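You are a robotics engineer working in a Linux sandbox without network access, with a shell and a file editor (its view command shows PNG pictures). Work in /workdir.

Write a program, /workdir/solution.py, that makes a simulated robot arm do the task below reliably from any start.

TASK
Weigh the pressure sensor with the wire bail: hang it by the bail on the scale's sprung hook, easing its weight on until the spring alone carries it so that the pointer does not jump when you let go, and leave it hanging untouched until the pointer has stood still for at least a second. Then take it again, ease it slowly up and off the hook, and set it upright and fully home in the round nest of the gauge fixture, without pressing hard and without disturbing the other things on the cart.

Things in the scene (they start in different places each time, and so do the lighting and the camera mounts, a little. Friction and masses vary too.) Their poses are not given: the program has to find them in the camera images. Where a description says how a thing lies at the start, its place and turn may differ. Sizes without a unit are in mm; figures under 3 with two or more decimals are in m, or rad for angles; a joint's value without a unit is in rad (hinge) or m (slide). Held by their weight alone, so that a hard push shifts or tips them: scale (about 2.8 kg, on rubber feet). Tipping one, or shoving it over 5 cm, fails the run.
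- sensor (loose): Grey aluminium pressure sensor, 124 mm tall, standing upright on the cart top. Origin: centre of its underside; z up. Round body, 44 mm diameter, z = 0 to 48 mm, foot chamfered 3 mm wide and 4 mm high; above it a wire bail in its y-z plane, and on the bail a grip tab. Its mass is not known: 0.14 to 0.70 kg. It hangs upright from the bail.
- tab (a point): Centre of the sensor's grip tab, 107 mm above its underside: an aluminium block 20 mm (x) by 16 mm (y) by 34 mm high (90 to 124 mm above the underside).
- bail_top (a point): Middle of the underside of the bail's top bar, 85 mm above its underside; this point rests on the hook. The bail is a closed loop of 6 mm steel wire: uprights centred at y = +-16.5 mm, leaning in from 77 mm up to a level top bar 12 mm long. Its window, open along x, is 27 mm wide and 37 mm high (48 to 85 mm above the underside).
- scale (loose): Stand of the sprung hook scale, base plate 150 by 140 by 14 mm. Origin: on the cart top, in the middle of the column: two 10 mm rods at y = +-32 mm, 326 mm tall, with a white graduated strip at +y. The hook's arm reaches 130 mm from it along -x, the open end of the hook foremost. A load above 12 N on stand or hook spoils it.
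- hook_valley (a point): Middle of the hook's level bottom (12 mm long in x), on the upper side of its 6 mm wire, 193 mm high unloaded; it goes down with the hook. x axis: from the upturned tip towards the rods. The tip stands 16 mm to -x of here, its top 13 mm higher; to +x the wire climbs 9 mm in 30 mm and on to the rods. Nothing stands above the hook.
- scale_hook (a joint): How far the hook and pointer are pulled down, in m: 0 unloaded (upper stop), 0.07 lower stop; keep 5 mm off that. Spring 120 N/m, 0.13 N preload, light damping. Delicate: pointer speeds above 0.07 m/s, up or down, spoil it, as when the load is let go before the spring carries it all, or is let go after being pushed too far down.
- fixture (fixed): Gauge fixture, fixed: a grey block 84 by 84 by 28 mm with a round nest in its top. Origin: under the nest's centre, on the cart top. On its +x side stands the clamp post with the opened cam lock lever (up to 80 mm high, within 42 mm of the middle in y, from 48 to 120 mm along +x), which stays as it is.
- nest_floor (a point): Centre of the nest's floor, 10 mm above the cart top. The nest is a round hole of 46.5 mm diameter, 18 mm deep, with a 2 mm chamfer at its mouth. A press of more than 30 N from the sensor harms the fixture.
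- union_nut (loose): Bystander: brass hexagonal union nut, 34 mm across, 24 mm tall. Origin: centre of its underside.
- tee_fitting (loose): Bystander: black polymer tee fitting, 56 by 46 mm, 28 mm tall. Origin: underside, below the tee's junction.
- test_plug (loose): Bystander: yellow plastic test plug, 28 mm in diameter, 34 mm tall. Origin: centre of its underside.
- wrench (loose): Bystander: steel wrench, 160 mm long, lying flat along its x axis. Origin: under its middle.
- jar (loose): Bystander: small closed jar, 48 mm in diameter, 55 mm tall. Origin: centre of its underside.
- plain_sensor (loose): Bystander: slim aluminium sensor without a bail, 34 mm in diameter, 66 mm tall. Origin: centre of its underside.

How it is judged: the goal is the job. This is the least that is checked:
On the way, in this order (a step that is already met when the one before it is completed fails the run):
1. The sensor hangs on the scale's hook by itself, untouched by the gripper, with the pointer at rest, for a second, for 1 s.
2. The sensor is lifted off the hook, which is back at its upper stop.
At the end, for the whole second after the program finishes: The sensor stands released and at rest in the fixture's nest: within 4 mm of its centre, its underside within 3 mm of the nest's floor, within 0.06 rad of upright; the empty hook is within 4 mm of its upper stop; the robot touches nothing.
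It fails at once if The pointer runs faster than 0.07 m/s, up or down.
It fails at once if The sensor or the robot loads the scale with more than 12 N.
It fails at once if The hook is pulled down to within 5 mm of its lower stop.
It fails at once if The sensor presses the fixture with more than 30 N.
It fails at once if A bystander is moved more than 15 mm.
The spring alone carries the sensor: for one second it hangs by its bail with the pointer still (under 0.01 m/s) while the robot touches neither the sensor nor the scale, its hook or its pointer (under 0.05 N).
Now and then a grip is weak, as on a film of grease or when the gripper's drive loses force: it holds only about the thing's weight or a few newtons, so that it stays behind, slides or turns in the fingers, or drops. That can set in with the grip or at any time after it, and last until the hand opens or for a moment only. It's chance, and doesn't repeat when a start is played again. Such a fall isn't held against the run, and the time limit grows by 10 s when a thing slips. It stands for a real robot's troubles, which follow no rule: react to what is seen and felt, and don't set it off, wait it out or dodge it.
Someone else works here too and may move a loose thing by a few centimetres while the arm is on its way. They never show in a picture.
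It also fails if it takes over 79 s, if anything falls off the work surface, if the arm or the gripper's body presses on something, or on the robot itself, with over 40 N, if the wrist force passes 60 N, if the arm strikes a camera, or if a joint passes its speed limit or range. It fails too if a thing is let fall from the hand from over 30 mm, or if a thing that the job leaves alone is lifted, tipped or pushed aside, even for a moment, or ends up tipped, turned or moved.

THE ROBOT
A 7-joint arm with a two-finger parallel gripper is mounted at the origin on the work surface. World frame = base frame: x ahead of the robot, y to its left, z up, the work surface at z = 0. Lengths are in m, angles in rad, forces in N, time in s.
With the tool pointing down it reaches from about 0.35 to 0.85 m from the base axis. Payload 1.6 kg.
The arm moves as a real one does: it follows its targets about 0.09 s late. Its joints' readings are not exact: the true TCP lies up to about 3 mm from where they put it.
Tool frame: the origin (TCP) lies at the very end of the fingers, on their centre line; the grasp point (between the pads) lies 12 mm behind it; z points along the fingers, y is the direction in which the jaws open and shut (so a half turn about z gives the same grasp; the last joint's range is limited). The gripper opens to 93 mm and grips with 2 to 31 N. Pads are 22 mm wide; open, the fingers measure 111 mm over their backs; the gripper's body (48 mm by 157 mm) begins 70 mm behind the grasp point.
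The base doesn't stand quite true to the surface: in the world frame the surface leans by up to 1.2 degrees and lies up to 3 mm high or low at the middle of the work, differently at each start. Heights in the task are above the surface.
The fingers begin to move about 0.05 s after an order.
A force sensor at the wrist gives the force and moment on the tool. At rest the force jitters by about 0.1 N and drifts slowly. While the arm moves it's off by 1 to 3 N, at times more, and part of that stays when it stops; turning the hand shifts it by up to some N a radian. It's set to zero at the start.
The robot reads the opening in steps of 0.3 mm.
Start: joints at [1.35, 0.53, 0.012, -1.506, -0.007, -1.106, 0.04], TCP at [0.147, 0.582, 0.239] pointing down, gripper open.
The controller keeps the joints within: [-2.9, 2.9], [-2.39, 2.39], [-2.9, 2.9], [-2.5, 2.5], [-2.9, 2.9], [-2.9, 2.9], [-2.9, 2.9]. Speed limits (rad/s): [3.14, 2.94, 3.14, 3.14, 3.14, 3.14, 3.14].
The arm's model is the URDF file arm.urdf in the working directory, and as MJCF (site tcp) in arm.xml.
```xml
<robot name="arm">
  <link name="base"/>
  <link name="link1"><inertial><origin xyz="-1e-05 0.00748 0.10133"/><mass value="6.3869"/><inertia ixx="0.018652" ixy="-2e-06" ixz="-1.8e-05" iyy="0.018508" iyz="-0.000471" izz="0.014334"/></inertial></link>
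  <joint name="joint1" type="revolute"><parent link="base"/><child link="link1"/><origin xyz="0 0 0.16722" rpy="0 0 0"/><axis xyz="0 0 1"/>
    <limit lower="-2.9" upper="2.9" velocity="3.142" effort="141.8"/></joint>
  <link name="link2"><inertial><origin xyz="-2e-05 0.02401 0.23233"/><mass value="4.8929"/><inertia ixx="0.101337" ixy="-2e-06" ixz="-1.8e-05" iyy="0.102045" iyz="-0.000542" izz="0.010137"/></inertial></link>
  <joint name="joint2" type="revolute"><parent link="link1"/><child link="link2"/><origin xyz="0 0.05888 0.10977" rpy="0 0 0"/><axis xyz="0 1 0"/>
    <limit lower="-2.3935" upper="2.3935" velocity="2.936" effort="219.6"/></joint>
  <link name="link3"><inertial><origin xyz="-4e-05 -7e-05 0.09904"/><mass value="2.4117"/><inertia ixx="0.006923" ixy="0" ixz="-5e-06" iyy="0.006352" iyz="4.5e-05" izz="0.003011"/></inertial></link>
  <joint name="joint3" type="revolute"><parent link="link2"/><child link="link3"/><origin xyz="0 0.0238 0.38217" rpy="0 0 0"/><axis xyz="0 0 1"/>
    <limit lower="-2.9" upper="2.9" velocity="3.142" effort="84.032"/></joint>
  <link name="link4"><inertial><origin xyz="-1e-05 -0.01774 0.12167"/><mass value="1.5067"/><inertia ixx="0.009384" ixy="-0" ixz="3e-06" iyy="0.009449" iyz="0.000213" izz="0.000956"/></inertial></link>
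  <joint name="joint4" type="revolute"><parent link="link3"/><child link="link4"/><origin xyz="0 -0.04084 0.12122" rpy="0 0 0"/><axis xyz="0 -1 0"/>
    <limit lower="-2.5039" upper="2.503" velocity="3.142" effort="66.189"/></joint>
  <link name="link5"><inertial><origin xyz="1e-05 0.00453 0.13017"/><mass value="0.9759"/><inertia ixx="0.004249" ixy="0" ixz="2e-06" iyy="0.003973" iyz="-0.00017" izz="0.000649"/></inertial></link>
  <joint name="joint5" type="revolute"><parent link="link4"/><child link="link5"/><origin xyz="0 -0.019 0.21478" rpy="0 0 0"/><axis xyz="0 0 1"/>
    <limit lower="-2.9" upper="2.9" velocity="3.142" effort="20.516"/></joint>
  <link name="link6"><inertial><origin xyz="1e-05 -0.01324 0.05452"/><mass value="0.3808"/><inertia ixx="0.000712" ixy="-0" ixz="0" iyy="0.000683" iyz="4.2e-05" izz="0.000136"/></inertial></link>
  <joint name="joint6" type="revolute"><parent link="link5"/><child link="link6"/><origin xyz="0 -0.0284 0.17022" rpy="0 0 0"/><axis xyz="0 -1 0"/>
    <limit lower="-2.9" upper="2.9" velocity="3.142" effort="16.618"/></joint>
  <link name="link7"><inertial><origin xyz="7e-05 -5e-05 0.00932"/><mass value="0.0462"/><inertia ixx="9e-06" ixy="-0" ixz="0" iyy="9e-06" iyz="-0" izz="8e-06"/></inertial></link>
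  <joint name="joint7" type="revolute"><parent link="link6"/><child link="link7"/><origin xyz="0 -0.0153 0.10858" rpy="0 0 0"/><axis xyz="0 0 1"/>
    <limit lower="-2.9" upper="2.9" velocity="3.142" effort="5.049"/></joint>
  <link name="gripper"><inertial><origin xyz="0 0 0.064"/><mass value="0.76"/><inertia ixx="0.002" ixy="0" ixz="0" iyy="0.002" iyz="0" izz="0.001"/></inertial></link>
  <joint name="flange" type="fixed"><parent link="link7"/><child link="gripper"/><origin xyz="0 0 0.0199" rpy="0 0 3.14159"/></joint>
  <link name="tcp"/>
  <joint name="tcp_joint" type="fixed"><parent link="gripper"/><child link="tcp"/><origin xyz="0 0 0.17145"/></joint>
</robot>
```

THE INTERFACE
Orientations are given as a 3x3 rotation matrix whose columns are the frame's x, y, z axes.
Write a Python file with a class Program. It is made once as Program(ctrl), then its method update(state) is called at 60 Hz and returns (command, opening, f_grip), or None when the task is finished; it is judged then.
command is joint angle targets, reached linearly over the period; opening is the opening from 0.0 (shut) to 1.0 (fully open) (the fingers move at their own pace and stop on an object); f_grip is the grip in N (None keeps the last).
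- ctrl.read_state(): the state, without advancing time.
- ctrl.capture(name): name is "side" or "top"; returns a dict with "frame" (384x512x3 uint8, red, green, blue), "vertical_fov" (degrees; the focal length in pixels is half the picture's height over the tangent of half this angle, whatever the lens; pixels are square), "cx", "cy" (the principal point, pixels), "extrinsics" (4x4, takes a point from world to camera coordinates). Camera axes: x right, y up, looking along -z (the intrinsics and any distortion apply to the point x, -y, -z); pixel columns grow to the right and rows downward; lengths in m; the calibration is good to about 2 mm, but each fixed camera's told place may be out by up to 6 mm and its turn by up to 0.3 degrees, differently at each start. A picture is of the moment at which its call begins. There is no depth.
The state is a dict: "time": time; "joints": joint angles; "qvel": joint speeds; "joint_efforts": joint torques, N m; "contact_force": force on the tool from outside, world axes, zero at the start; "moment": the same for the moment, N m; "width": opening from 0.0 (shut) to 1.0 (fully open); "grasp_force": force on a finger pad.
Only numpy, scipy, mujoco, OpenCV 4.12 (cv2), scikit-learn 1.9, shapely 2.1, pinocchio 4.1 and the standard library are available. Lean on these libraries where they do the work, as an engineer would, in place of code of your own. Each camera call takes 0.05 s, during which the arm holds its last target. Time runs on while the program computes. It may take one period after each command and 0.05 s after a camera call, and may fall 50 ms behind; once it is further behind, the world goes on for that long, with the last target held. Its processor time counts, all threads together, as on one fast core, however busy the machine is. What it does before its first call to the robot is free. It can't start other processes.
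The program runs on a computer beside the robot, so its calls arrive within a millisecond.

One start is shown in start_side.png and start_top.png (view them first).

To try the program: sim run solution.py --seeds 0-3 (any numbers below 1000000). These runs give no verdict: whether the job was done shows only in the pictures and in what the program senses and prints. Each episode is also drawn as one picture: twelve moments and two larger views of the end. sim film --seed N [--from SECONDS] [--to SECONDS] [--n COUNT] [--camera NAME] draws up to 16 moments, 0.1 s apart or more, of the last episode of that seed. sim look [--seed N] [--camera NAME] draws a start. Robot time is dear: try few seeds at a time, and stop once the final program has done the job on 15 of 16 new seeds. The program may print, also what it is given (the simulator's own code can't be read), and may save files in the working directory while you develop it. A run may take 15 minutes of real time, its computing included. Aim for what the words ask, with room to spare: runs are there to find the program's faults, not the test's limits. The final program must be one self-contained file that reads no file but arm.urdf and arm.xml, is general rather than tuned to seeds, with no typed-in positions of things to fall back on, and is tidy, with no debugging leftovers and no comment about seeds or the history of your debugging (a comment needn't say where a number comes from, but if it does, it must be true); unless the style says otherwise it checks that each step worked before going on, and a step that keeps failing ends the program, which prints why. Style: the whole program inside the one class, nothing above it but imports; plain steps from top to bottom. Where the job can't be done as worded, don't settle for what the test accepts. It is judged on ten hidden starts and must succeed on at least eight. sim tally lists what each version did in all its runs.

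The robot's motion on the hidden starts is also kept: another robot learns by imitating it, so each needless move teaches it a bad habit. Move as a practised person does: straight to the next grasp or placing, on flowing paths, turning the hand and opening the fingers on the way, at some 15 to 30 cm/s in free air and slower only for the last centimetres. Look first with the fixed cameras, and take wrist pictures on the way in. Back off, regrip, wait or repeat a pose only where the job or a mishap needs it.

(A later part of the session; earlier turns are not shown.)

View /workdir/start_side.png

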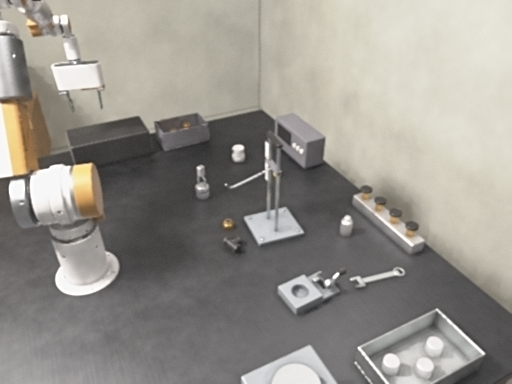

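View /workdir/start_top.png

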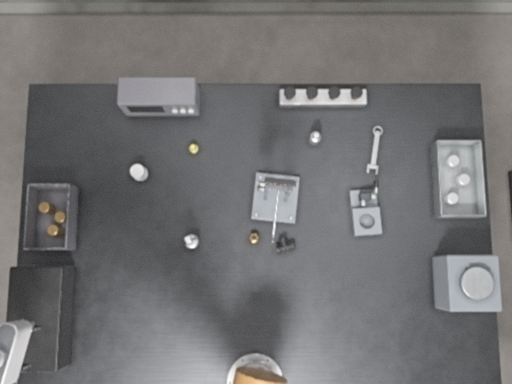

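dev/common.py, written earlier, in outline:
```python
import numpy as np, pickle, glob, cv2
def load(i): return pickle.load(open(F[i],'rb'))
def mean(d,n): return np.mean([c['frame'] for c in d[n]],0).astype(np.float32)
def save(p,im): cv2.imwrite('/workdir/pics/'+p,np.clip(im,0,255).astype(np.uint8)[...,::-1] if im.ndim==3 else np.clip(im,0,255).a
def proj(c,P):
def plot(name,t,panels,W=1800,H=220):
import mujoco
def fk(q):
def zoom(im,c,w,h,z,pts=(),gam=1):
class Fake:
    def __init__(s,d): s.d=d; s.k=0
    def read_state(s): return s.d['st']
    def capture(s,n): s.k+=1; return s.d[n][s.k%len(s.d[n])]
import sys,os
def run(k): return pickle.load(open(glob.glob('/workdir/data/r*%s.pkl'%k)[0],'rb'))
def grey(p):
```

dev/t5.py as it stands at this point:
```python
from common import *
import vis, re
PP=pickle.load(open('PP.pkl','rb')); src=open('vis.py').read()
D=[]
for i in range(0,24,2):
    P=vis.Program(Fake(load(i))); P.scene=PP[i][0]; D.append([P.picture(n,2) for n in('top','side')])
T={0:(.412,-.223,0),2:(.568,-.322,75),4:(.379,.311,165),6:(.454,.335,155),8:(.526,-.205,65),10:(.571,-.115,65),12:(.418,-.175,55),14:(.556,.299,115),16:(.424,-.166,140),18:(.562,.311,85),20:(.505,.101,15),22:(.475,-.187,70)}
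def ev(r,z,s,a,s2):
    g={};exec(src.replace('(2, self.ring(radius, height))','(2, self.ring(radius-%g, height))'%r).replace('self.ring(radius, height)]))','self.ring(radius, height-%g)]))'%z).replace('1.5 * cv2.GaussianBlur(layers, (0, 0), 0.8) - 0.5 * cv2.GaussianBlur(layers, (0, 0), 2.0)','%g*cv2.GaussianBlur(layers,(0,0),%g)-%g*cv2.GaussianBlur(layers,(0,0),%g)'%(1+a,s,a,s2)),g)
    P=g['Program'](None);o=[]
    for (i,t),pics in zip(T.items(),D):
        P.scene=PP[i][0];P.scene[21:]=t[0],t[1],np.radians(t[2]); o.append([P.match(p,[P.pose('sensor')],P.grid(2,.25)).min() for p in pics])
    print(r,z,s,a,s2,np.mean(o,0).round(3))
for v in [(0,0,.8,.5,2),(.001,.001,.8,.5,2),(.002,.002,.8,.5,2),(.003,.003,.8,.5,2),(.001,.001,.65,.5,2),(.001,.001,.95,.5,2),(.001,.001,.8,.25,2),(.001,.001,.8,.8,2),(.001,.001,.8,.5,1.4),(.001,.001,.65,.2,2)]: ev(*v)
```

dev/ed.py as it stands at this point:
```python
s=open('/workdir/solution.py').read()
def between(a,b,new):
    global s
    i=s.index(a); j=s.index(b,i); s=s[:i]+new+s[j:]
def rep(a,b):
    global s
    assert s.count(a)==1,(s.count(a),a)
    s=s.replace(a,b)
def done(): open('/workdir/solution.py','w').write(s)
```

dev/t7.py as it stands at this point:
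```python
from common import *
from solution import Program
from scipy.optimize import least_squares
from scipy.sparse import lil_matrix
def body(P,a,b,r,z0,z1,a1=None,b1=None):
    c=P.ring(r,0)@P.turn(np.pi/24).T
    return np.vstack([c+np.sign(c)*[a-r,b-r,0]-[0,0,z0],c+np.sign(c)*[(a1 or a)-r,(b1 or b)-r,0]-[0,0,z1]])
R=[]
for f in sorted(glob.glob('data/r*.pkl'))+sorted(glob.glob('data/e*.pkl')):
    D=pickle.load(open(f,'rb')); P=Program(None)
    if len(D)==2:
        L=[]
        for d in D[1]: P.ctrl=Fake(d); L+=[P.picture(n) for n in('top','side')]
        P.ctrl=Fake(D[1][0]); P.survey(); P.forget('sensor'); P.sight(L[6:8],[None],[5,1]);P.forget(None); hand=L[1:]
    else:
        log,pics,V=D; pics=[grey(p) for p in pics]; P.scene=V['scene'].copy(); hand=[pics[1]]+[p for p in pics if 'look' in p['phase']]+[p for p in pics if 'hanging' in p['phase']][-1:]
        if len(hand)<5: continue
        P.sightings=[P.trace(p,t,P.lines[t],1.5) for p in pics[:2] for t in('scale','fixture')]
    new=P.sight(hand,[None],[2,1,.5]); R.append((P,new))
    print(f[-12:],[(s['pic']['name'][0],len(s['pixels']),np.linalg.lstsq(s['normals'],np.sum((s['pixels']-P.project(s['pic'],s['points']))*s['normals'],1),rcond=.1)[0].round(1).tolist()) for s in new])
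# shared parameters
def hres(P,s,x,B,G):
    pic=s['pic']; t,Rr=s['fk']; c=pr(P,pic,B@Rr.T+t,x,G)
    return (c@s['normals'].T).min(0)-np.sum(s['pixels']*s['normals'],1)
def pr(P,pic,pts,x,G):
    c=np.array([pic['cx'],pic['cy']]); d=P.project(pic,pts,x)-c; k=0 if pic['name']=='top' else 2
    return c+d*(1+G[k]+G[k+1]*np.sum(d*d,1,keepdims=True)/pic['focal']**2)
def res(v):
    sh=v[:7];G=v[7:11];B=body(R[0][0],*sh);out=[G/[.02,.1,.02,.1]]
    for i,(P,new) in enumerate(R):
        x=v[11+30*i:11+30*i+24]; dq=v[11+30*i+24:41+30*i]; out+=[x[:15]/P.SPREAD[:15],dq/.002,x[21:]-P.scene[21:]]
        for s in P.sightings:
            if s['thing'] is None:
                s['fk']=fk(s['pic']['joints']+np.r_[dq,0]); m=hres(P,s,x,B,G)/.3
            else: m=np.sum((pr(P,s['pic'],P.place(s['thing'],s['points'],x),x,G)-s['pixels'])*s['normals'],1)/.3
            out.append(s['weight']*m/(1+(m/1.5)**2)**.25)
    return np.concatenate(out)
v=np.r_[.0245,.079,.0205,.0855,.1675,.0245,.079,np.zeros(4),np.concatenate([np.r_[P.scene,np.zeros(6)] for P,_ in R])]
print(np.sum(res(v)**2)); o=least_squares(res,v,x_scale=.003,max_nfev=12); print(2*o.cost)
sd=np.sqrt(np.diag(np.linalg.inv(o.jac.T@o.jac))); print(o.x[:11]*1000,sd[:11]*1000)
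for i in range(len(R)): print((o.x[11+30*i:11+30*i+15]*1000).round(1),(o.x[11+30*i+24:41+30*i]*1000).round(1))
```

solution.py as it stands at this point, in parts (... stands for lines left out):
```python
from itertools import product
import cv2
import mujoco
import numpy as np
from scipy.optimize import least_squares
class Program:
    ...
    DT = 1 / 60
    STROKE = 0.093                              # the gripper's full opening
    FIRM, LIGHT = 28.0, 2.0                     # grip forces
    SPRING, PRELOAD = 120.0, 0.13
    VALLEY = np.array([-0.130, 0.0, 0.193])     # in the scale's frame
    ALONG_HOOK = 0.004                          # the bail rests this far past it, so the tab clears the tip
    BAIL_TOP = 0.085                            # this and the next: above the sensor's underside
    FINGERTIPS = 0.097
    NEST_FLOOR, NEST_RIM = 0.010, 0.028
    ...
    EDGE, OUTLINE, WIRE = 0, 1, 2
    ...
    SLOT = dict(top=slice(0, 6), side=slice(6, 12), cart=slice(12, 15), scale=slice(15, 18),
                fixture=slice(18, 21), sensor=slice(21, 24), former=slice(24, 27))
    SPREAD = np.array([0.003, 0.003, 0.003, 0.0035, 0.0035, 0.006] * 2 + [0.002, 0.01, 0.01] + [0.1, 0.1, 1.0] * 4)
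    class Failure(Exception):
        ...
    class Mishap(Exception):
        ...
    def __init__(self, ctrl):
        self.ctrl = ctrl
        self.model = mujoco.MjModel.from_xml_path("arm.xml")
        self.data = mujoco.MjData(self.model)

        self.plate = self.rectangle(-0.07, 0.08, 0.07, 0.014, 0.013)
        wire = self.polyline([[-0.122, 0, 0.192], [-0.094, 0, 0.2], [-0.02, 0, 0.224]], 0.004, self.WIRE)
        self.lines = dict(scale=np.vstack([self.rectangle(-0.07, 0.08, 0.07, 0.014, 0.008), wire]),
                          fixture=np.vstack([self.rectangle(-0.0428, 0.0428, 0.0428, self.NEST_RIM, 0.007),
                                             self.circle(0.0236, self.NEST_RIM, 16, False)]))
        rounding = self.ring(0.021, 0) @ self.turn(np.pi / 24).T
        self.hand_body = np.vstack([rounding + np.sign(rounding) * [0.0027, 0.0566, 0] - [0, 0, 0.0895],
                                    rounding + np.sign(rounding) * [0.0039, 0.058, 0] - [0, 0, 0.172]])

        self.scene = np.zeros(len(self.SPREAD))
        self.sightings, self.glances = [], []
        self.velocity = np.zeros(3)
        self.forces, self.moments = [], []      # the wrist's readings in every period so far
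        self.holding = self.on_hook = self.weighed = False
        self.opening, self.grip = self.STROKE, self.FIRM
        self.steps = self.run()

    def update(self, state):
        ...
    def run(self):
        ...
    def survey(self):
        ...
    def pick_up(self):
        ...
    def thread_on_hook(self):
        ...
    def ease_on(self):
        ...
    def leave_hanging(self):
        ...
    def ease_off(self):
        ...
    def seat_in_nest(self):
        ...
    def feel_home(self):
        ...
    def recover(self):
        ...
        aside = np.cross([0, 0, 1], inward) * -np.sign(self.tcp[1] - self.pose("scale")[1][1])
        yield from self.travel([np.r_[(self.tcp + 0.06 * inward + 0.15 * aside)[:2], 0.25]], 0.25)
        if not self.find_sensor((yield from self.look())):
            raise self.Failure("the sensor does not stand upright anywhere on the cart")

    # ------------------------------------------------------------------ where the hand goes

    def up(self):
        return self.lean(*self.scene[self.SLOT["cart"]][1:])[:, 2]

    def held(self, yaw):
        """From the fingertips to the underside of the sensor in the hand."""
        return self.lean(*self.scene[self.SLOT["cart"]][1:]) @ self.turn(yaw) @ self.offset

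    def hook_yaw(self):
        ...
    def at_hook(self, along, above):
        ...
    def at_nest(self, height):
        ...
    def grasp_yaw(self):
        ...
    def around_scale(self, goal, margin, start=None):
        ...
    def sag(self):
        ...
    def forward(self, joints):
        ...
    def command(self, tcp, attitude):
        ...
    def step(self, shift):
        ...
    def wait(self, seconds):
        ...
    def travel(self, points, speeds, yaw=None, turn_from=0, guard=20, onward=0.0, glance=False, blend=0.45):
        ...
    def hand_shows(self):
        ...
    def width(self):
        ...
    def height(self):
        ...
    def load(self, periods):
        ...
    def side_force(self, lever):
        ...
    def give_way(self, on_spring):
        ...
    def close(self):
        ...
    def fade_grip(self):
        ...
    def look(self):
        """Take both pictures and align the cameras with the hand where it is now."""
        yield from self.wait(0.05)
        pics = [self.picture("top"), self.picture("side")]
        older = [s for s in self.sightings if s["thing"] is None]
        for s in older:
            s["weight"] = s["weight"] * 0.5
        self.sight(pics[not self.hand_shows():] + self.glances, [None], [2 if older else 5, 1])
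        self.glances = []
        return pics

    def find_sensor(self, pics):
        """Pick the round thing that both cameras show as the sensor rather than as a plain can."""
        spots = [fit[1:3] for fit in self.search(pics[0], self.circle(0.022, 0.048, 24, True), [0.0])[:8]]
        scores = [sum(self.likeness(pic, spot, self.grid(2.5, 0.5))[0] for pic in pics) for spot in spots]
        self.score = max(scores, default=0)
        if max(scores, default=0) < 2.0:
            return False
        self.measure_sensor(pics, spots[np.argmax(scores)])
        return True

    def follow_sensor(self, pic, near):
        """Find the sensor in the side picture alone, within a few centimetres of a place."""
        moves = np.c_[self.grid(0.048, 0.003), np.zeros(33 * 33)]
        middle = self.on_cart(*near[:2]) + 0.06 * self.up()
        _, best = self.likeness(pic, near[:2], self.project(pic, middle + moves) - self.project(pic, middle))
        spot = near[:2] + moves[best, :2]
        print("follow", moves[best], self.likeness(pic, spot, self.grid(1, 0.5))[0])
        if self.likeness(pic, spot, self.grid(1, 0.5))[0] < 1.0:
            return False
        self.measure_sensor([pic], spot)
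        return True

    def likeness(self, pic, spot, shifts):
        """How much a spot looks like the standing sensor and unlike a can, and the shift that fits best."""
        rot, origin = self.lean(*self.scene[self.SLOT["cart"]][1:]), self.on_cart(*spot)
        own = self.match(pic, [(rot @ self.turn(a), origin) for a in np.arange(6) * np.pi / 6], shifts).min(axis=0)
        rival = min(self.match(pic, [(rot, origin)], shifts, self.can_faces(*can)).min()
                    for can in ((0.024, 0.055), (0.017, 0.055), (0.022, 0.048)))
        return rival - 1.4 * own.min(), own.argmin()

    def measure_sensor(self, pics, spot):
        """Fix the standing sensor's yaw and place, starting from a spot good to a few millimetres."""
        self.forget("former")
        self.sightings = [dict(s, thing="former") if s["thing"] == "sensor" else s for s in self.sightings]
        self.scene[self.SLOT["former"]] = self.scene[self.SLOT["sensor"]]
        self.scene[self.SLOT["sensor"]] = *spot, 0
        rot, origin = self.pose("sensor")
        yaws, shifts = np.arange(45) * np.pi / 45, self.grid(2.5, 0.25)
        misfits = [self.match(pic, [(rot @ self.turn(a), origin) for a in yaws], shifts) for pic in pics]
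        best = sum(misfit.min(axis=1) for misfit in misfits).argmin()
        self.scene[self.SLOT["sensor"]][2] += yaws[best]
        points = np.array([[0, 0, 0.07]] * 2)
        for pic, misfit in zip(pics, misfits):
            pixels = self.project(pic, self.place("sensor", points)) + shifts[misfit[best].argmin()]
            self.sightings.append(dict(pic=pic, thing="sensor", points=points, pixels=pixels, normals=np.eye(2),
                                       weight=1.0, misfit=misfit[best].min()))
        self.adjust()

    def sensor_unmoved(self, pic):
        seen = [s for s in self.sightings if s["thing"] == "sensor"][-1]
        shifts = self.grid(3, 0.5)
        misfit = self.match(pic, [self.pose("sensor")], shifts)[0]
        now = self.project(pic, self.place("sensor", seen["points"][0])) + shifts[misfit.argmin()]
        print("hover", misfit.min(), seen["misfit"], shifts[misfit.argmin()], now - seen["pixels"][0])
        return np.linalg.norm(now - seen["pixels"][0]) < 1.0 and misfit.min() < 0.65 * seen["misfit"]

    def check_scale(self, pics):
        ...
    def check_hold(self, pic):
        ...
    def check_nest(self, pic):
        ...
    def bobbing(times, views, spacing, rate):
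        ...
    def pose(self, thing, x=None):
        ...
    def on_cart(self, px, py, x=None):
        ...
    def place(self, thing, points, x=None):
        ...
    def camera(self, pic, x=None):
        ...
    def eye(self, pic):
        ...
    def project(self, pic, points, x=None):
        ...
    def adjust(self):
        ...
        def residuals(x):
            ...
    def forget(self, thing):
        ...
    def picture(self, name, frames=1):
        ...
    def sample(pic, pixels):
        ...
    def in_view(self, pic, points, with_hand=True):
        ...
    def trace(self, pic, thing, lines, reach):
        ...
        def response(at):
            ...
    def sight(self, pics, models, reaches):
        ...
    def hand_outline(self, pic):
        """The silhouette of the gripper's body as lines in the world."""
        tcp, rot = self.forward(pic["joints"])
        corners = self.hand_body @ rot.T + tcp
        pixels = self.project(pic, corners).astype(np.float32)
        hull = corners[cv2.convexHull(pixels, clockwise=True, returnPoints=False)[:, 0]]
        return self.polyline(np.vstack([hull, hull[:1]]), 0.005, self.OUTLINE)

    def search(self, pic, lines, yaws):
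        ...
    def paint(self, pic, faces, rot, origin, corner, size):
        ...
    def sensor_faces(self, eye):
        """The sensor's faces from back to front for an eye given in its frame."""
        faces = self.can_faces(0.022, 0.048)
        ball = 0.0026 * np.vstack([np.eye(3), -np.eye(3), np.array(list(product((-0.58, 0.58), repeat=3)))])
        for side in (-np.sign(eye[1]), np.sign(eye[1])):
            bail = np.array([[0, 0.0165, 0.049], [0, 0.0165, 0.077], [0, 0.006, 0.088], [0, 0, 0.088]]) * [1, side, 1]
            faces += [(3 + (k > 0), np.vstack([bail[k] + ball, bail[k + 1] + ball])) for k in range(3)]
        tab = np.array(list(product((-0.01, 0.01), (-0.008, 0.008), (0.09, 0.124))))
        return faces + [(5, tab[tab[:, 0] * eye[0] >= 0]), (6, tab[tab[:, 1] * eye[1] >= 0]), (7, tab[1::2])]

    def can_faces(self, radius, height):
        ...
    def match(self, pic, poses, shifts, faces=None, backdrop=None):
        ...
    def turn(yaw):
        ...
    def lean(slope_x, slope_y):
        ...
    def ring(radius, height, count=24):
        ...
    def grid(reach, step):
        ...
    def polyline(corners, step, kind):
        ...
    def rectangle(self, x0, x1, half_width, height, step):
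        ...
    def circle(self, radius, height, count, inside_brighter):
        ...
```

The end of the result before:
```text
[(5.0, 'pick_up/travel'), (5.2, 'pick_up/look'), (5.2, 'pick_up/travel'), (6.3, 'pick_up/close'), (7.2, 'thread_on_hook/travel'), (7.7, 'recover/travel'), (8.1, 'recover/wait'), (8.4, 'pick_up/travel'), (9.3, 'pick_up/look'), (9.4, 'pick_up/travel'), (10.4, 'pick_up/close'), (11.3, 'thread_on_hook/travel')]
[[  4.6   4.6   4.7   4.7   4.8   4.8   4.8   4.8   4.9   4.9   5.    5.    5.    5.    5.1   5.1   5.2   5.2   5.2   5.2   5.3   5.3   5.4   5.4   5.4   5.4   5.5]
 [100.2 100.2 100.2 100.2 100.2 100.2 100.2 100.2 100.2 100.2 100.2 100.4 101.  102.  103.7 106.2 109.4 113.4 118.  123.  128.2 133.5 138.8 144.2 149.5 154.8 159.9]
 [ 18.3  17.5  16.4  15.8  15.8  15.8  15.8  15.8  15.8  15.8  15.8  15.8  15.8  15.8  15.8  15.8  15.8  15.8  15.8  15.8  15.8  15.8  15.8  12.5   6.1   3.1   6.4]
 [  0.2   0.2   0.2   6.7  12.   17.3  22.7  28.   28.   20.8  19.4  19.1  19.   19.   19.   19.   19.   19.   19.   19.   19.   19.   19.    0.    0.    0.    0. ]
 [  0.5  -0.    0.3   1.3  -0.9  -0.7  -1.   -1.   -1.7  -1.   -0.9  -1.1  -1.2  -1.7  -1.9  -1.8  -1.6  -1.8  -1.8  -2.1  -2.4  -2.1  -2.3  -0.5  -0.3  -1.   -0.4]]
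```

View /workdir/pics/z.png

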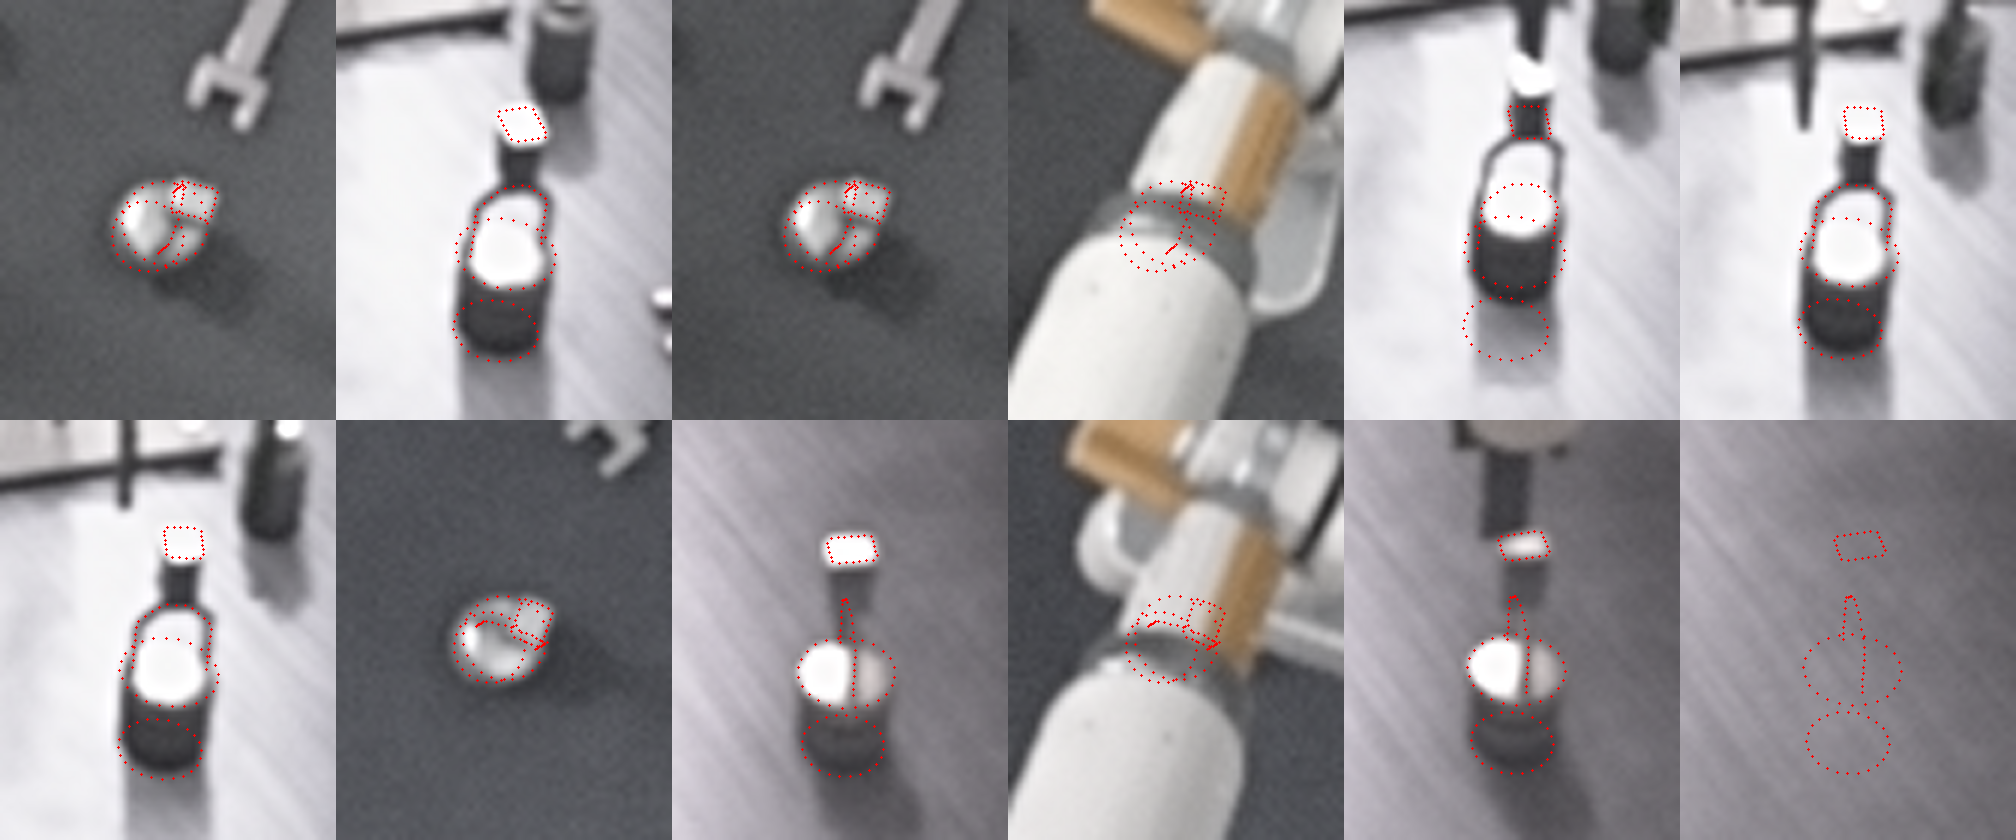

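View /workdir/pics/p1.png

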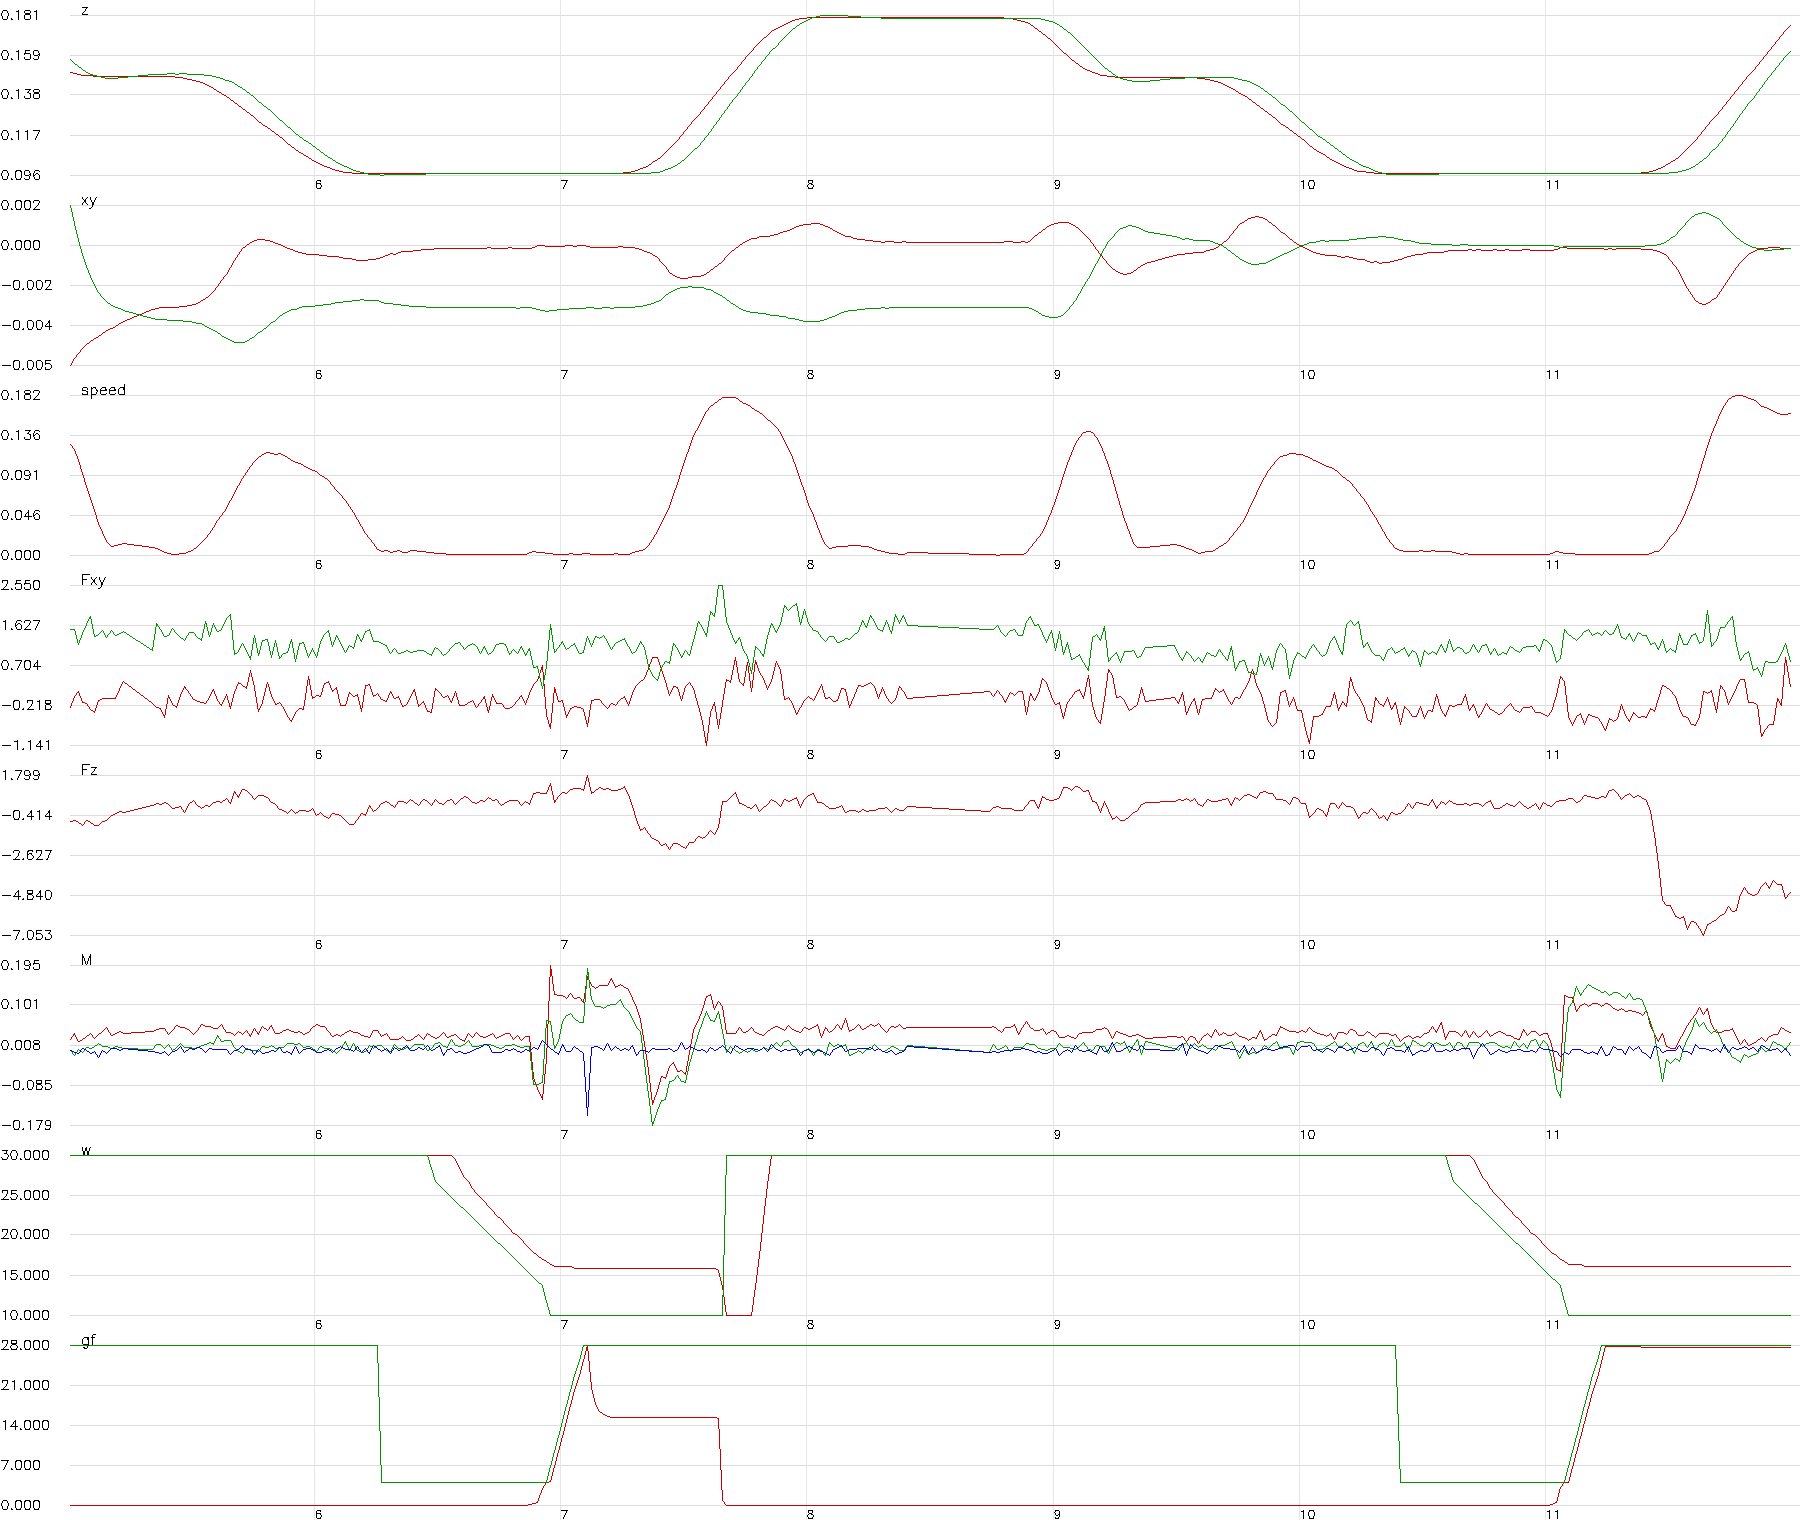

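```bash
cd /workdir/dev; cat > t5.py <<'E'
from common import *
from solution import Program
P=Program(None);D=[]
for i in range(24):
    P=Program(Fake(load(i))); P.survey(); D.append((P,[s['pic'] for s in P.sightings if s['thing']=='sensor']))
def ev(r,zw,zl,extra=0):
    def can(self,radius,height):
        f=[(1,np.vstack([self.ring(radius,.003),self.ring(radius,zw)])),(2,np.vstack([self.ring(r,zl)]+([self.ring(.022,zw)] if extra==1 else [])))]
        if extra==2: f=[f[0],(8,np.vstack([self.ring(r,zl),self.ring(.022,zw)])),f[1]]
        return f
    Program.can_faces=can; o=[];sh=[]
    for P,pics in D:
        g=P.grid(1.5,.25); m=[P.match(p,[P.pose('sensor')],g)[0] for p in pics]; o.append([x.min() for x in m]); sh.append(g[m[1].argmin()])
    print(r,zw,zl,extra,np.mean(o,0),np.mean(sh,0))
for z in(.048,.046,.044,.042):
    for r in(.021,.0195): ev(r,z-.001,z)
for zw in(.046,.044,.042):
    for r in(.02,.018): ev(r,zw,.048,1); ev(r,zw,.048,2)
E
OMP_NUM_THREADS=1 python t5.py; OMP_NUM_THREADS=1 python t7.py | tail -22
```

```text
0.021 0.047 0.048 0 [-3.215 -2.283] [0.042 0.135]
0.0195 0.047 0.048 0 [-3.125 -2.194] [0.021 0.229]
0.021 0.045 0.046 0 [-3.241 -2.358] [ 0.042 -0.052]
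0.0195 0.045 0.046 0 [-3.163 -2.308] [0.021 0.031]
0.021 0.043 0.044 0 [-3.248 -2.321] [ 0.042 -0.208]
0.0195 0.043 0.044 0 [-3.188 -2.3  ] [-0.01  -0.188]
0.021 0.041 0.042 0 [-3.252 -2.206] [-0.01  -0.354]
0.0195 0.041 0.042 0 [-3.198 -2.184] [-0.021 -0.385]
0.02 0.046 0.048 1 [-3.138 -2.342] [ 0.052 -0.073]
0.02 0.046 0.048 2 [-3.198 -2.325] [0.021 0.062]
0.018 0.046 0.048 1 [-3.138 -2.342] [ 0.052 -0.073]
0.018 0.046 0.048 2 [-3.065 -2.269] [-0.031  0.115]
0.02 0.044 0.048 1 [-3.147 -2.311] [ 0.042 -0.177]
0.02 0.044 0.048 2 [-3.203 -2.342] [0.031 0.   ]
0.018 0.044 0.048 1 [-3.147 -2.306] [ 0.042 -0.198]
0.018 0.044 0.048 2 [-3.079 -2.278] [-0.042  0.021]
0.02 0.042 0.048 1 [-3.152 -2.26 ] [ 0.052 -0.229]
0.02 0.042 0.048 2 [-3.207 -2.348] [0.021 0.01 ]
0.018 0.042 0.048 1 [-3.152 -2.242] [ 0.052 -0.26 ]
0.018 0.042 0.048 2 [-3.085 -2.261] [-0.042 -0.01 ]
Traceback (most recent call last):
  File "/workdir/dev/t7.py", line 19, in <module>
    new=P.sight(hand,[None],[2,1,.5]); R.append((P,new))
  File "/workdir/solution.py", line 680, in sight
    self.adjust()
    ~~~~~~~~~~~^^
  File "/workdir/solution.py", line 593, in adjust
    self.scene = least_squares(residuals, start, x_scale=self.SPREAD, method="lm", ftol=1e-3).x
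                 ~~~~~~~~~~~~~^^^^^^^^^^^^^^^^^^^^^^^^^^^^^^^^^^^^^^^^^^^^^^^^^^^^^^^^^^^^^^^
ValueError: Inconsistent shapes between `x_scale` and `x0`.
```

```bash
cd /workdir/dev; wc -l ../solution.py; sed -i "s/P.scene=V\['scene'\].copy();/P.scene=np.r_[V['scene'][:24],0,0,0];/; s/x=v\[11+30\*i:11+30\*i+24\]; dq/x=v[11+30*i:11+30*i+24]; dq/; s/x\[21:\]-P.scene\[21:\]/x[21:]-P.scene[21:24]/; s/np.r_\[P.scene,np.zeros(6)\]/np.r_[P.scene[:24],np.zeros(6)]/; s/^for f in sorted(glob.glob('data\/r\*.pkl'))+sorted(glob.glob('data\/e\*.pkl')):/for f in sorted(glob.glob('data\/r*.pkl'))[-6:]+sorted(glob.glob('data\/e*.pkl')):/; s/v=np.r_\[.0245,.079,.0205,.0855,.1675,.0245,.079/v=np.r_[.0237,.0776,.021,.0895,.172,.0249,.079/" t7.py; OMP_NUM_THREADS=1 python t7.py
```

```text
810 ../solution.py
91575795.pkl [('s', 89, [0.2, -0.1]), ('t', 55, [0.0, -0.0]), ('s', 51, [0.4, -0.4]), ('t', 45, [-0.1, 0.1]), ('s', 52, [-0.1, -0.2]), ('t', 46, [0.1, -0.1]), ('s', 78, [-0.2, -0.3]), ('t', 38, [0.2, -0.1]), ('s', 79, [0.1, 0.1]), ('s', 44, [-0.3, -0.3])]
76009749.pkl [('s', 61, [-0.2, -0.1]), ('t', 31, [0.0, -0.1]), ('s', 62, [0.1, 0.2]), ('t', 39, [-0.0, 0.1]), ('s', 73, [0.1, 0.2]), ('t', 49, [-0.0, -0.1]), ('s', 78, [-0.1, -0.1]), ('t', 57, [-0.0, 0.0]), ('s', 88, [-0.1, -0.1]), ('t', 59, [0.0, -0.0]), ('s', 87, [-0.1, -0.1]), ('s', 86, [-0.1, 0.1])]
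09393981.pkl [('s', 66, [-0.1, -0.1]), ('s', 74, [-0.2, -0.2]), ('s', 57, [0.4, -0.3]), ('t', 43, [-0.1, 0.1]), ('s', 37, [0.4, -0.0]), ('t', 40, [0.1, 0.3]), ('s', 47, [0.2, 0.1]), ('t', 37, [-0.0, -0.3]), ('s', 36, [0.3, -0.1]), ('s', 44, [-0.3, 0.2])]
23385948.pkl [('s', 93, [0.0, -0.1]), ('s', 93, [0.1, -0.1]), ('s', 94, [0.1, -0.2]), ('t', 47, [-0.1, 0.1]), ('s', 76, [-0.0, 0.3]), ('t', 53, [-0.1, -0.0]), ('s', 90, [0.0, -0.1]), ('t', 54, [-0.1, 0.0]), ('s', 76, [0.0, -0.1]), ('s', 87, [-0.1, 0.2])]
38699861.pkl [('s', 86, [0.2, -0.0]), ('t', 73, [0.1, 0.0]), ('s', 79, [-0.1, -0.2]), ('t', 45, [0.1, -0.0]), ('s', 86, [-0.1, -0.0]), ('t', 23, [0.0, -0.0]), ('s', 87, [-0.0, -0.1]), ('t', 26, [-0.3, -0.4]), ('s', 86, [-0.0, -0.0]), ('s', 79, [-0.0, -0.1])]
61342832.pkl [('s', 60, [-0.1, -0.1]), ('t', 16, [0.1, -0.1]), ('s', 87, [-0.1, -0.4]), ('t', 41, [-0.1, 0.2]), ('s', 85, [-0.0, 0.1]), ('t', 47, [-0.6, -0.4]), ('s', 76, [0.1, 0.1]), ('t', 46, [-0.3, -0.3]), ('s', 75, [0.2, 0.1]), ('s', 86, [-0.1, -0.0])]
17539615.pkl [('s', 99, [0.2, -0.1]), ('t', 55, [-0.2, -0.1]), ('s', 92, [-0.1, 0.0]), ('t', 57, [0.1, 0.0]), ('s', 90, [-0.2, 0.0]), ('t', 50, [0.1, -0.2]), ('s', 88, [0.1, 0.1]), ('t', 41, [-0.1, 0.1]), ('s', 57, [-0.0, -0.3])]
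85474447.pkl [('s', 70, [0.1, -0.2]), ('t', 59, [0.1, -0.0]), ('s', 85, [-0.1, -0.1]), ('t', 57, [-0.0, -0.0]), ('s', 91, [0.0, -0.1]), ('t', 47, [0.1, 0.2]), ('s', 88, [0.0, 0.2]), ('t', 42, [-0.3, -0.2]), ('s', 74, [0.0, -0.5])]
949.3927924357357
859.542009826039
[ 23.319  77.523  20.462  90.169 172.365  25.278  79.119   2.487 -16.644   2.503  -1.008] [ 0.156  0.247  0.403  0.784  0.789  0.113  0.164  1.947 20.255  1.694  2.359]
[ 1.4  1.3  0.8  0.7  5.9 -1.6  2.5 -1.5  3.9 -0.5  3.2 -5.2  0.1  1.7  8.2] [ 1.3 -1.3  1.4 -0.1 -0.2 -0.1]
[-0.9  1.6 -1.5  0.9  0.1 -4.9  1.5  2.8  0.3  0.8  1.6  0.8 -1.1 11.4 12. ] [ 0.8 -1.4  1.  -0.3 -0.3  0.5]
[ 0.9 -0.2  2.   2.3  1.4  2.8 -2.7 -2.   2.1 -0.8  1.8 -9.7 -1.5  5.2  0.8] [ 0.7 -1.1  0.1 -0.2  0.2 -0.5]
[-1.   0.1 -1.7 -0.5 -1.7 -1.   0.4  3.5  1.5  1.3 -1.2  2.2  0.3  4.4  5.5] [ 1.1 -1.6  0.5 -3.  -2.6 -1.2]
[ -0.7  -1.1   4.5   0.3  -0.3   0.5   1.4  -2.1   2.1  -2.1   3.6  -5.2   0.4 -10.3   1. ] [ 1.6 -0.8  0.9 -1.5 -3.4 -0.4]
[ 1.6 -0.2  0.6 -0.2 -1.7 -1.8  0.1  2.2  2.4 -2.5  2.1 -1.2  1.6  6.2 17.2] [ 1.1 -0.9 -0.  -0.9 -0.2  0.1]
[ 1.5  1.  -1.  -1.6  3.4  1.2  1.   2.9 -2.2  2.1 -1.8 -0.2  1.9 -2.2  8.9] [ 0.8  0.1  0.8 -1.1 -1.4  0.2]
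[-0.8  4.5  2.3 -4.3 -2.6 -0.8 -1.3 -0.4 -1.5  2.6 -2.5 -1.5 -1.5 -7.7  3.2] [ 1.8 -2.3  1.2 -2.  -1.4 -0.9]
```

```bash
cd /workdir/dev; python - <<'E'
from ed import *
rep("faces = self.can_faces(0.022, 0.048)","faces = self.can_faces(0.022, 0.045)")
rep("self.circle(0.022, 0.048, 24, True)","self.circle(0.022, 0.045, 24, True)")
rep("(0.017, 0.055), (0.022, 0.048)","(0.017, 0.055), (0.022, 0.045)")
rep("[0, 0.0165, 0.049]","[0, 0.0165, 0.047]")
rep("[0.0027, 0.0566, 0] - [0, 0, 0.0895]","[0.0025, 0.0566, 0] - [0, 0, 0.09]")
rep("[0.0039, 0.058, 0]","[0.0042, 0.058, 0]")
rep('''        return self.polyline(np.vstack([hull, hull[:1]]), 0.005, self.OUTLINE)
''','''        lines = self.polyline(np.vstack([hull, hull[:1]]), 0.005, self.OUTLINE)
        lines[np.abs(lines[:, 5]) > 0.9, 6] = self.EDGE
        return lines
''')
rep('''        self.sight(pics[not self.hand_shows():] + self.glances, [None], [2 if older else 5, 1])
''','''        if not older:
            self.sight((self.glances or pics[:1]) + pics[1:], [None], [5])
            self.forget(None)
        self.sight(pics + self.glances, [None], [2, 1])
''')
between("    def follow_sensor","    def likeness",'''    def follow_sensor(self, pic, near):
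        """Find the sensor near a place in the side picture alone, by its shape and by how it last looked."""
        seen = [s for s in self.sightings if s["thing"] == "sensor"][-1]
        was, spot = self.pose("sensor")[1], self.on_cart(*near[:2])
        before = self.sample(seen["pic"], self.project(seen["pic"], self.screen(seen["pic"], was))[None])

        def unlike(spots):
            now = self.sample(pic, self.project(pic, spots[:, None] + self.screen(pic, spot) - spot))
            now, then = now - now.mean(axis=1, keepdims=True), (before - before.mean()).ravel()
            return np.log(1 - np.maximum(now @ then, 0) ** 2 / (np.sum(now ** 2, axis=1) * (then @ then) + 1))

        spots = spot + np.insert(self.grid(0.048, 0.003), 2, 0, axis=1) @ self.level_frame().T
        shifts = self.project(pic, spots + 0.06 * self.up()) - self.project(pic, spot + 0.06 * self.up())
        misfit = self.match(pic, self.turned(spot, 6), shifts).min(axis=0) + unlike(spots)
        spot = spots[misfit.argmin()]
        far = np.linalg.norm(spots - spot, axis=1) > 0.012
        print("follow", spot - was, misfit.min(), misfit[far].min(), unlike(spot[None]))
        if misfit.min() > -1.6 or misfit[far].min() < misfit.min() + 0.3:
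            return False
        spots = spot + np.insert(self.grid(0.004, 0.0005), 2, 0, axis=1) @ self.level_frame().T
        spot = spots[unlike(spots).argmin()]
        miss = seen["pixels"] - self.project(seen["pic"], self.place("sensor", seen["points"]))
        self.measure_sensor([pic], spot[:2], 1.0)
        self.sightings[-1]["pixels"] = self.project(pic, self.place("sensor", seen["points"])) + miss
        return True

    def screen(self, pic, origin):
        """Points on an upright plane through a standing sensor, facing the camera and covering its outline."""
        across = np.cross(self.up(), self.eye(pic) - origin)
        return origin + self.outline @ np.array([across / np.linalg.norm(across), self.up()])

    def turned(self, origin, count):
        return [(self.level_frame() @ self.turn(np.pi * k / count), origin) for k in range(count)]

''')
between("    def likeness","    def measure_sensor",'''    def likeness(self, pic, spot):
        """How much a spot looks like the standing sensor and unlike a plain can."""
        poses, shifts = self.turned(self.on_cart(*spot), 6), self.grid(2.5, 0.5)
        rival = min(self.match(pic, poses[:1], shifts, self.can_faces(*can)).min()
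                    for can in ((0.024, 0.055), (0.017, 0.055), (0.022, 0.045)))
        return rival - 1.4 * self.match(pic, poses, shifts).min()

''')
rep("sum(self.likeness(pic, spot, self.grid(2.5, 0.5))[0] for pic in pics)","sum(self.likeness(pic, spot) for pic in pics)")
rep("self.measure_sensor(pics, spots[np.argmax(scores)])\n","self.measure_sensor(pics, spots[np.argmax(scores)], 2.5)\n        self.adjust()\n")
between("    def measure_sensor","    def sensor_unmoved",'''    def measure_sensor(self, pics, spot, reach):
        """Sight the standing sensor and fix its yaw, given a spot that is good to `reach` pixels."""
        self.forget("former")
        self.sightings = [dict(s, thing="former") if s["thing"] == "sensor" else s for s in self.sightings]
        self.scene[self.SLOT["former"]] = self.scene[self.SLOT["sensor"]]
        shifts = self.grid(reach, 0.25)
        misfits = [self.match(pic, self.turned(self.on_cart(*spot), 45), shifts) for pic in pics]
        best = sum(misfit.min(axis=1) for misfit in misfits).argmin()
        self.scene[self.SLOT["sensor"]] = *spot, np.pi * best / 45
        points = np.array([[0, 0, 0.07]] * 2)
        for pic, misfit in zip(pics, misfits):
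            pixels = self.project(pic, self.place("sensor", points)) + shifts[misfit[best].argmin()]
            self.sightings.append(dict(pic=pic, thing="sensor", points=points, pixels=pixels, normals=np.eye(2),
                                       weight=1.0, misfit=misfit[best].min()))

''')
rep('''    def up(self):
        return self.lean(*self.scene[self.SLOT["cart"]][1:])[:, 2]
''','''    def level_frame(self):
        return self.lean(*self.scene[self.SLOT["cart"]][1:])

    def up(self):
        return self.level_frame()[:, 2]
''')
rep('''return self.lean(*self.scene[self.SLOT["cart"]][1:]) @ self.turn(yaw) @ self.offset''','''return self.level_frame() @ self.turn(yaw) @ self.offset''')
rep('''
        self.scene = np.zeros(len''','''        self.outline = np.array([(u, z) for u in np.linspace(-0.027, 0.027, 19) for z in np.arange(-0.018, 0.136, 0.003)
                                 if z < 0.09 or abs(u) < 0.017])

        self.scene = np.zeros(len''')
done()
E
cat > t8.py <<'E'
from common import *
from solution import Program
import time
class Rep:
    def __init__(s,pics): s.p=pics
for f in sorted(glob.glob('data/r*.pkl')):
    log,pics,V=pickle.load(open(f,'rb')); pics=[grey(p) for p in pics]
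    P=Program(None); it=iter(pics); P.picture=lambda *a:next(it); P.wait=lambda t:iter(())
    P.survey(); k=2
    if 'travel' in pics[2]['phase']: P.glances=[next(it)]
    old=P.scene[21:24].copy()
    try: next(P.look())
    except StopIteration as e: L=e.value
    print(f[-12:],old,P.scene[21:24],[(s['pic']['name'],len(s['pixels'])) for s in P.sightings if s['thing'] is None],'grasped at',[ (l['p'],l['att'][0].round(2)) for l in log if l['phase']=='pick_up/close'][-1:],V.get('offset'))
    P.sensor_unmoved(L[1]); t=time.time(); print(P.follow_sensor(L[1],P.scene[21:23]),P.scene[21:24],time.time()-t)
E
OMP_NUM_THREADS=1 python t8.py; grep -n "def " ../solution.py | awk '{print $3}' | sort | uniq -d
```

```text
21757917.pkl [ 0.448 -0.114  1.955] [ 0.447 -0.114  1.955] [('top', 32), ('side', 91)] grasped at [(array([ 0.448, -0.115,  0.092]), np.float64(1.88))] [ 0.     0.    -0.097]
hover -2.077561092585838 -2.0197775499797115 [0. 0.] [-0.071 -0.19 ]
follow [0. 0. 0.] -7.648880268407251 -1.2422135057393757 [-5.686]
True [ 0.447 -0.114  1.955] 0.20048046112060547
60835960.pkl [ 0.416 -0.221  0.   ] [ 0.417 -0.226  0.   ] [('top', 60), ('side', 87)] grasped at [(array([ 0.418, -0.226,  0.091]), np.float64(0.0))] [ 0.     0.    -0.097]
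hover -1.9501464526809196 -2.298008274857256 [ 0.  -0.5] [-0.087 -0.396]
follow [ 0.  0. -0.] -3.7176054083210497 -1.4275905137334535 [-1.858]
True [ 0.417 -0.225  0.   ] 0.16158318519592285
67122671.pkl [ 0.498 -0.275  2.723] [ 0.492 -0.279  2.723] [('top', 58), ('side', 61)] grasped at [] None
hover -0.9175611866303964 -2.1931405713871586 [-0.5 -0.5] [-0.474 -0.733]
follow [ 0.018 -0.009  0.   ] -3.646168955454991 -1.441870248957604 [-2.013]
True [ 0.509 -0.288  2.793] 0.15805292129516602
35455833.pkl [ 0.567 -0.319  1.326] [ 0.565 -0.322  1.326] [('side', 72)] grasped at [] None
hover -0.6744419426634681 -1.219035010618637 [-3.  -0.5] [-2.981 -0.972]
follow [-0.012  0.021 -0.   ] -3.2738030522960133 -1.6357419857170472 [-2.058]
True [ 0.552 -0.301  0.977] 0.18066620826721191
91061437.pkl [ 0.471 -0.331  0.768] [ 0.474 -0.331  0.768] [('side', 92)] grasped at [(array([ 0.471, -0.335,  0.097]), np.float64(0.84))] [ 0.005  0.    -0.102]
hover -2.798054745062428 -2.5216248096507576 [ 0. -1.] [-0.121 -0.781]
follow [ 0.  0. -0.] -7.15477659527089 -1.6609976356638927 [-4.753]
True [ 0.474 -0.331  0.838] 0.17101025581359863
14044036.pkl [ 0.416 -0.221  0.   ] [ 0.417 -0.226  0.   ] [('top', 60), ('side', 87)] grasped at [(array([ 0.418, -0.226,  0.091]), np.float64(0.0))] [-0.     0.    -0.102]
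hover -1.947866673729834 -2.298008274857256 [ 0.5 -0.5] [ 0.416 -0.395]
follow [ 0.  0. -0.] -3.6943964740442246 -1.4324508325456786 [-1.838]
True [ 0.417 -0.225  0.   ] 0.20136451721191406
91575795.pkl [ 0.498 -0.275  2.723] [ 0.492 -0.279  2.723] [('top', 55), ('side', 59)] grasped at [(array([ 0.507, -0.29 ,  0.092]), np.float64(-0.28))] [ 0.002  0.    -0.1  ]
hover -0.9299241090754358 -2.1931405713871586 [-0.5 -1. ] [-0.449 -1.226]
follow [ 0.018 -0.009  0.   ] -3.4718265815974534 -1.553518515127639 [-1.852]
True [ 0.509 -0.288  2.862] 0.16639399528503418
76009749.pkl [0.383 0.311 2.862] [0.384 0.314 2.862] [('top', 40), ('side', 66), ('top', 37)] grasped at [(array([0.381, 0.304, 0.1  ]), np.float64(-0.21))] [-0.001  0.    -0.1  ]
hover -2.3134998966998817 -2.211788679430435 [0. 0.] [0.036 0.011]
follow [0. 0. 0.] -5.600307058827303 -1.8689758901612696 [-3.446]
True [0.384 0.314 2.932] 0.15652012825012207
09393981.pkl [ 0.567 -0.319  1.326] [ 0.568 -0.318  1.326] [('side', 75), ('top', 68)] grasped at [(array([ 0.552, -0.3  ,  0.095]), np.float64(1.05))] [ 0.007  0.    -0.104]
hover -0.6831873182527212 -1.219035010618637 [-3.  -0.5] [-3.035 -0.995]
follow [-0.012  0.021 -0.   ] -3.2285870828332635 -1.621963873075407 [-2.036]
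True [ 0.555 -0.297  0.977] 0.15887737274169922
23385948.pkl [ 0.471 -0.331  0.768] [ 0.474 -0.33   0.768] [('side', 93), ('top', 61)] grasped at [(array([ 0.473, -0.327,  0.097]), np.float64(0.84))] [-0.003  0.    -0.095]
hover -2.8017658572387174 -2.5216248096507576 [ 0. -1.] [-0.158 -0.806]
follow [ 0.  0. -0.] -7.35117407609483 -1.6445002851203219 [-4.942]
True [ 0.474 -0.33   0.838] 0.16420602798461914
38699861.pkl [0.456 0.335 2.723] [0.458 0.334 2.723] [('top', 74), ('side', 74), ('top', 56)] grasped at [(array([0.459, 0.333, 0.099]), np.float64(-0.42))] [ 0.     0.    -0.099]
hover -2.237363351294829 -2.3742156133369203 [0. 0.] [0.015 0.064]
follow [ 0.  0. -0.] -4.352962911947717 -2.456924071179423 [-2.184]
True [0.457 0.333 2.723] 0.1365656852722168
61342832.pkl [ 0.53  -0.202  1.187] [ 0.534 -0.202  1.187] [('top', 16), ('side', 88), ('top', 70)] grasped at [(array([ 0.533, -0.203,  0.092]), np.float64(1.12))] [-0.001  0.    -0.1  ]
hover -3.218253731571751 -3.2723060314553236 [0. 0.] [-0.123 -0.08 ]
follow [0. 0. 0.] -9.13712231047909 -1.7052599089849414 [-6.05]
True [ 0.534 -0.202  1.187] 0.1439204216003418
```

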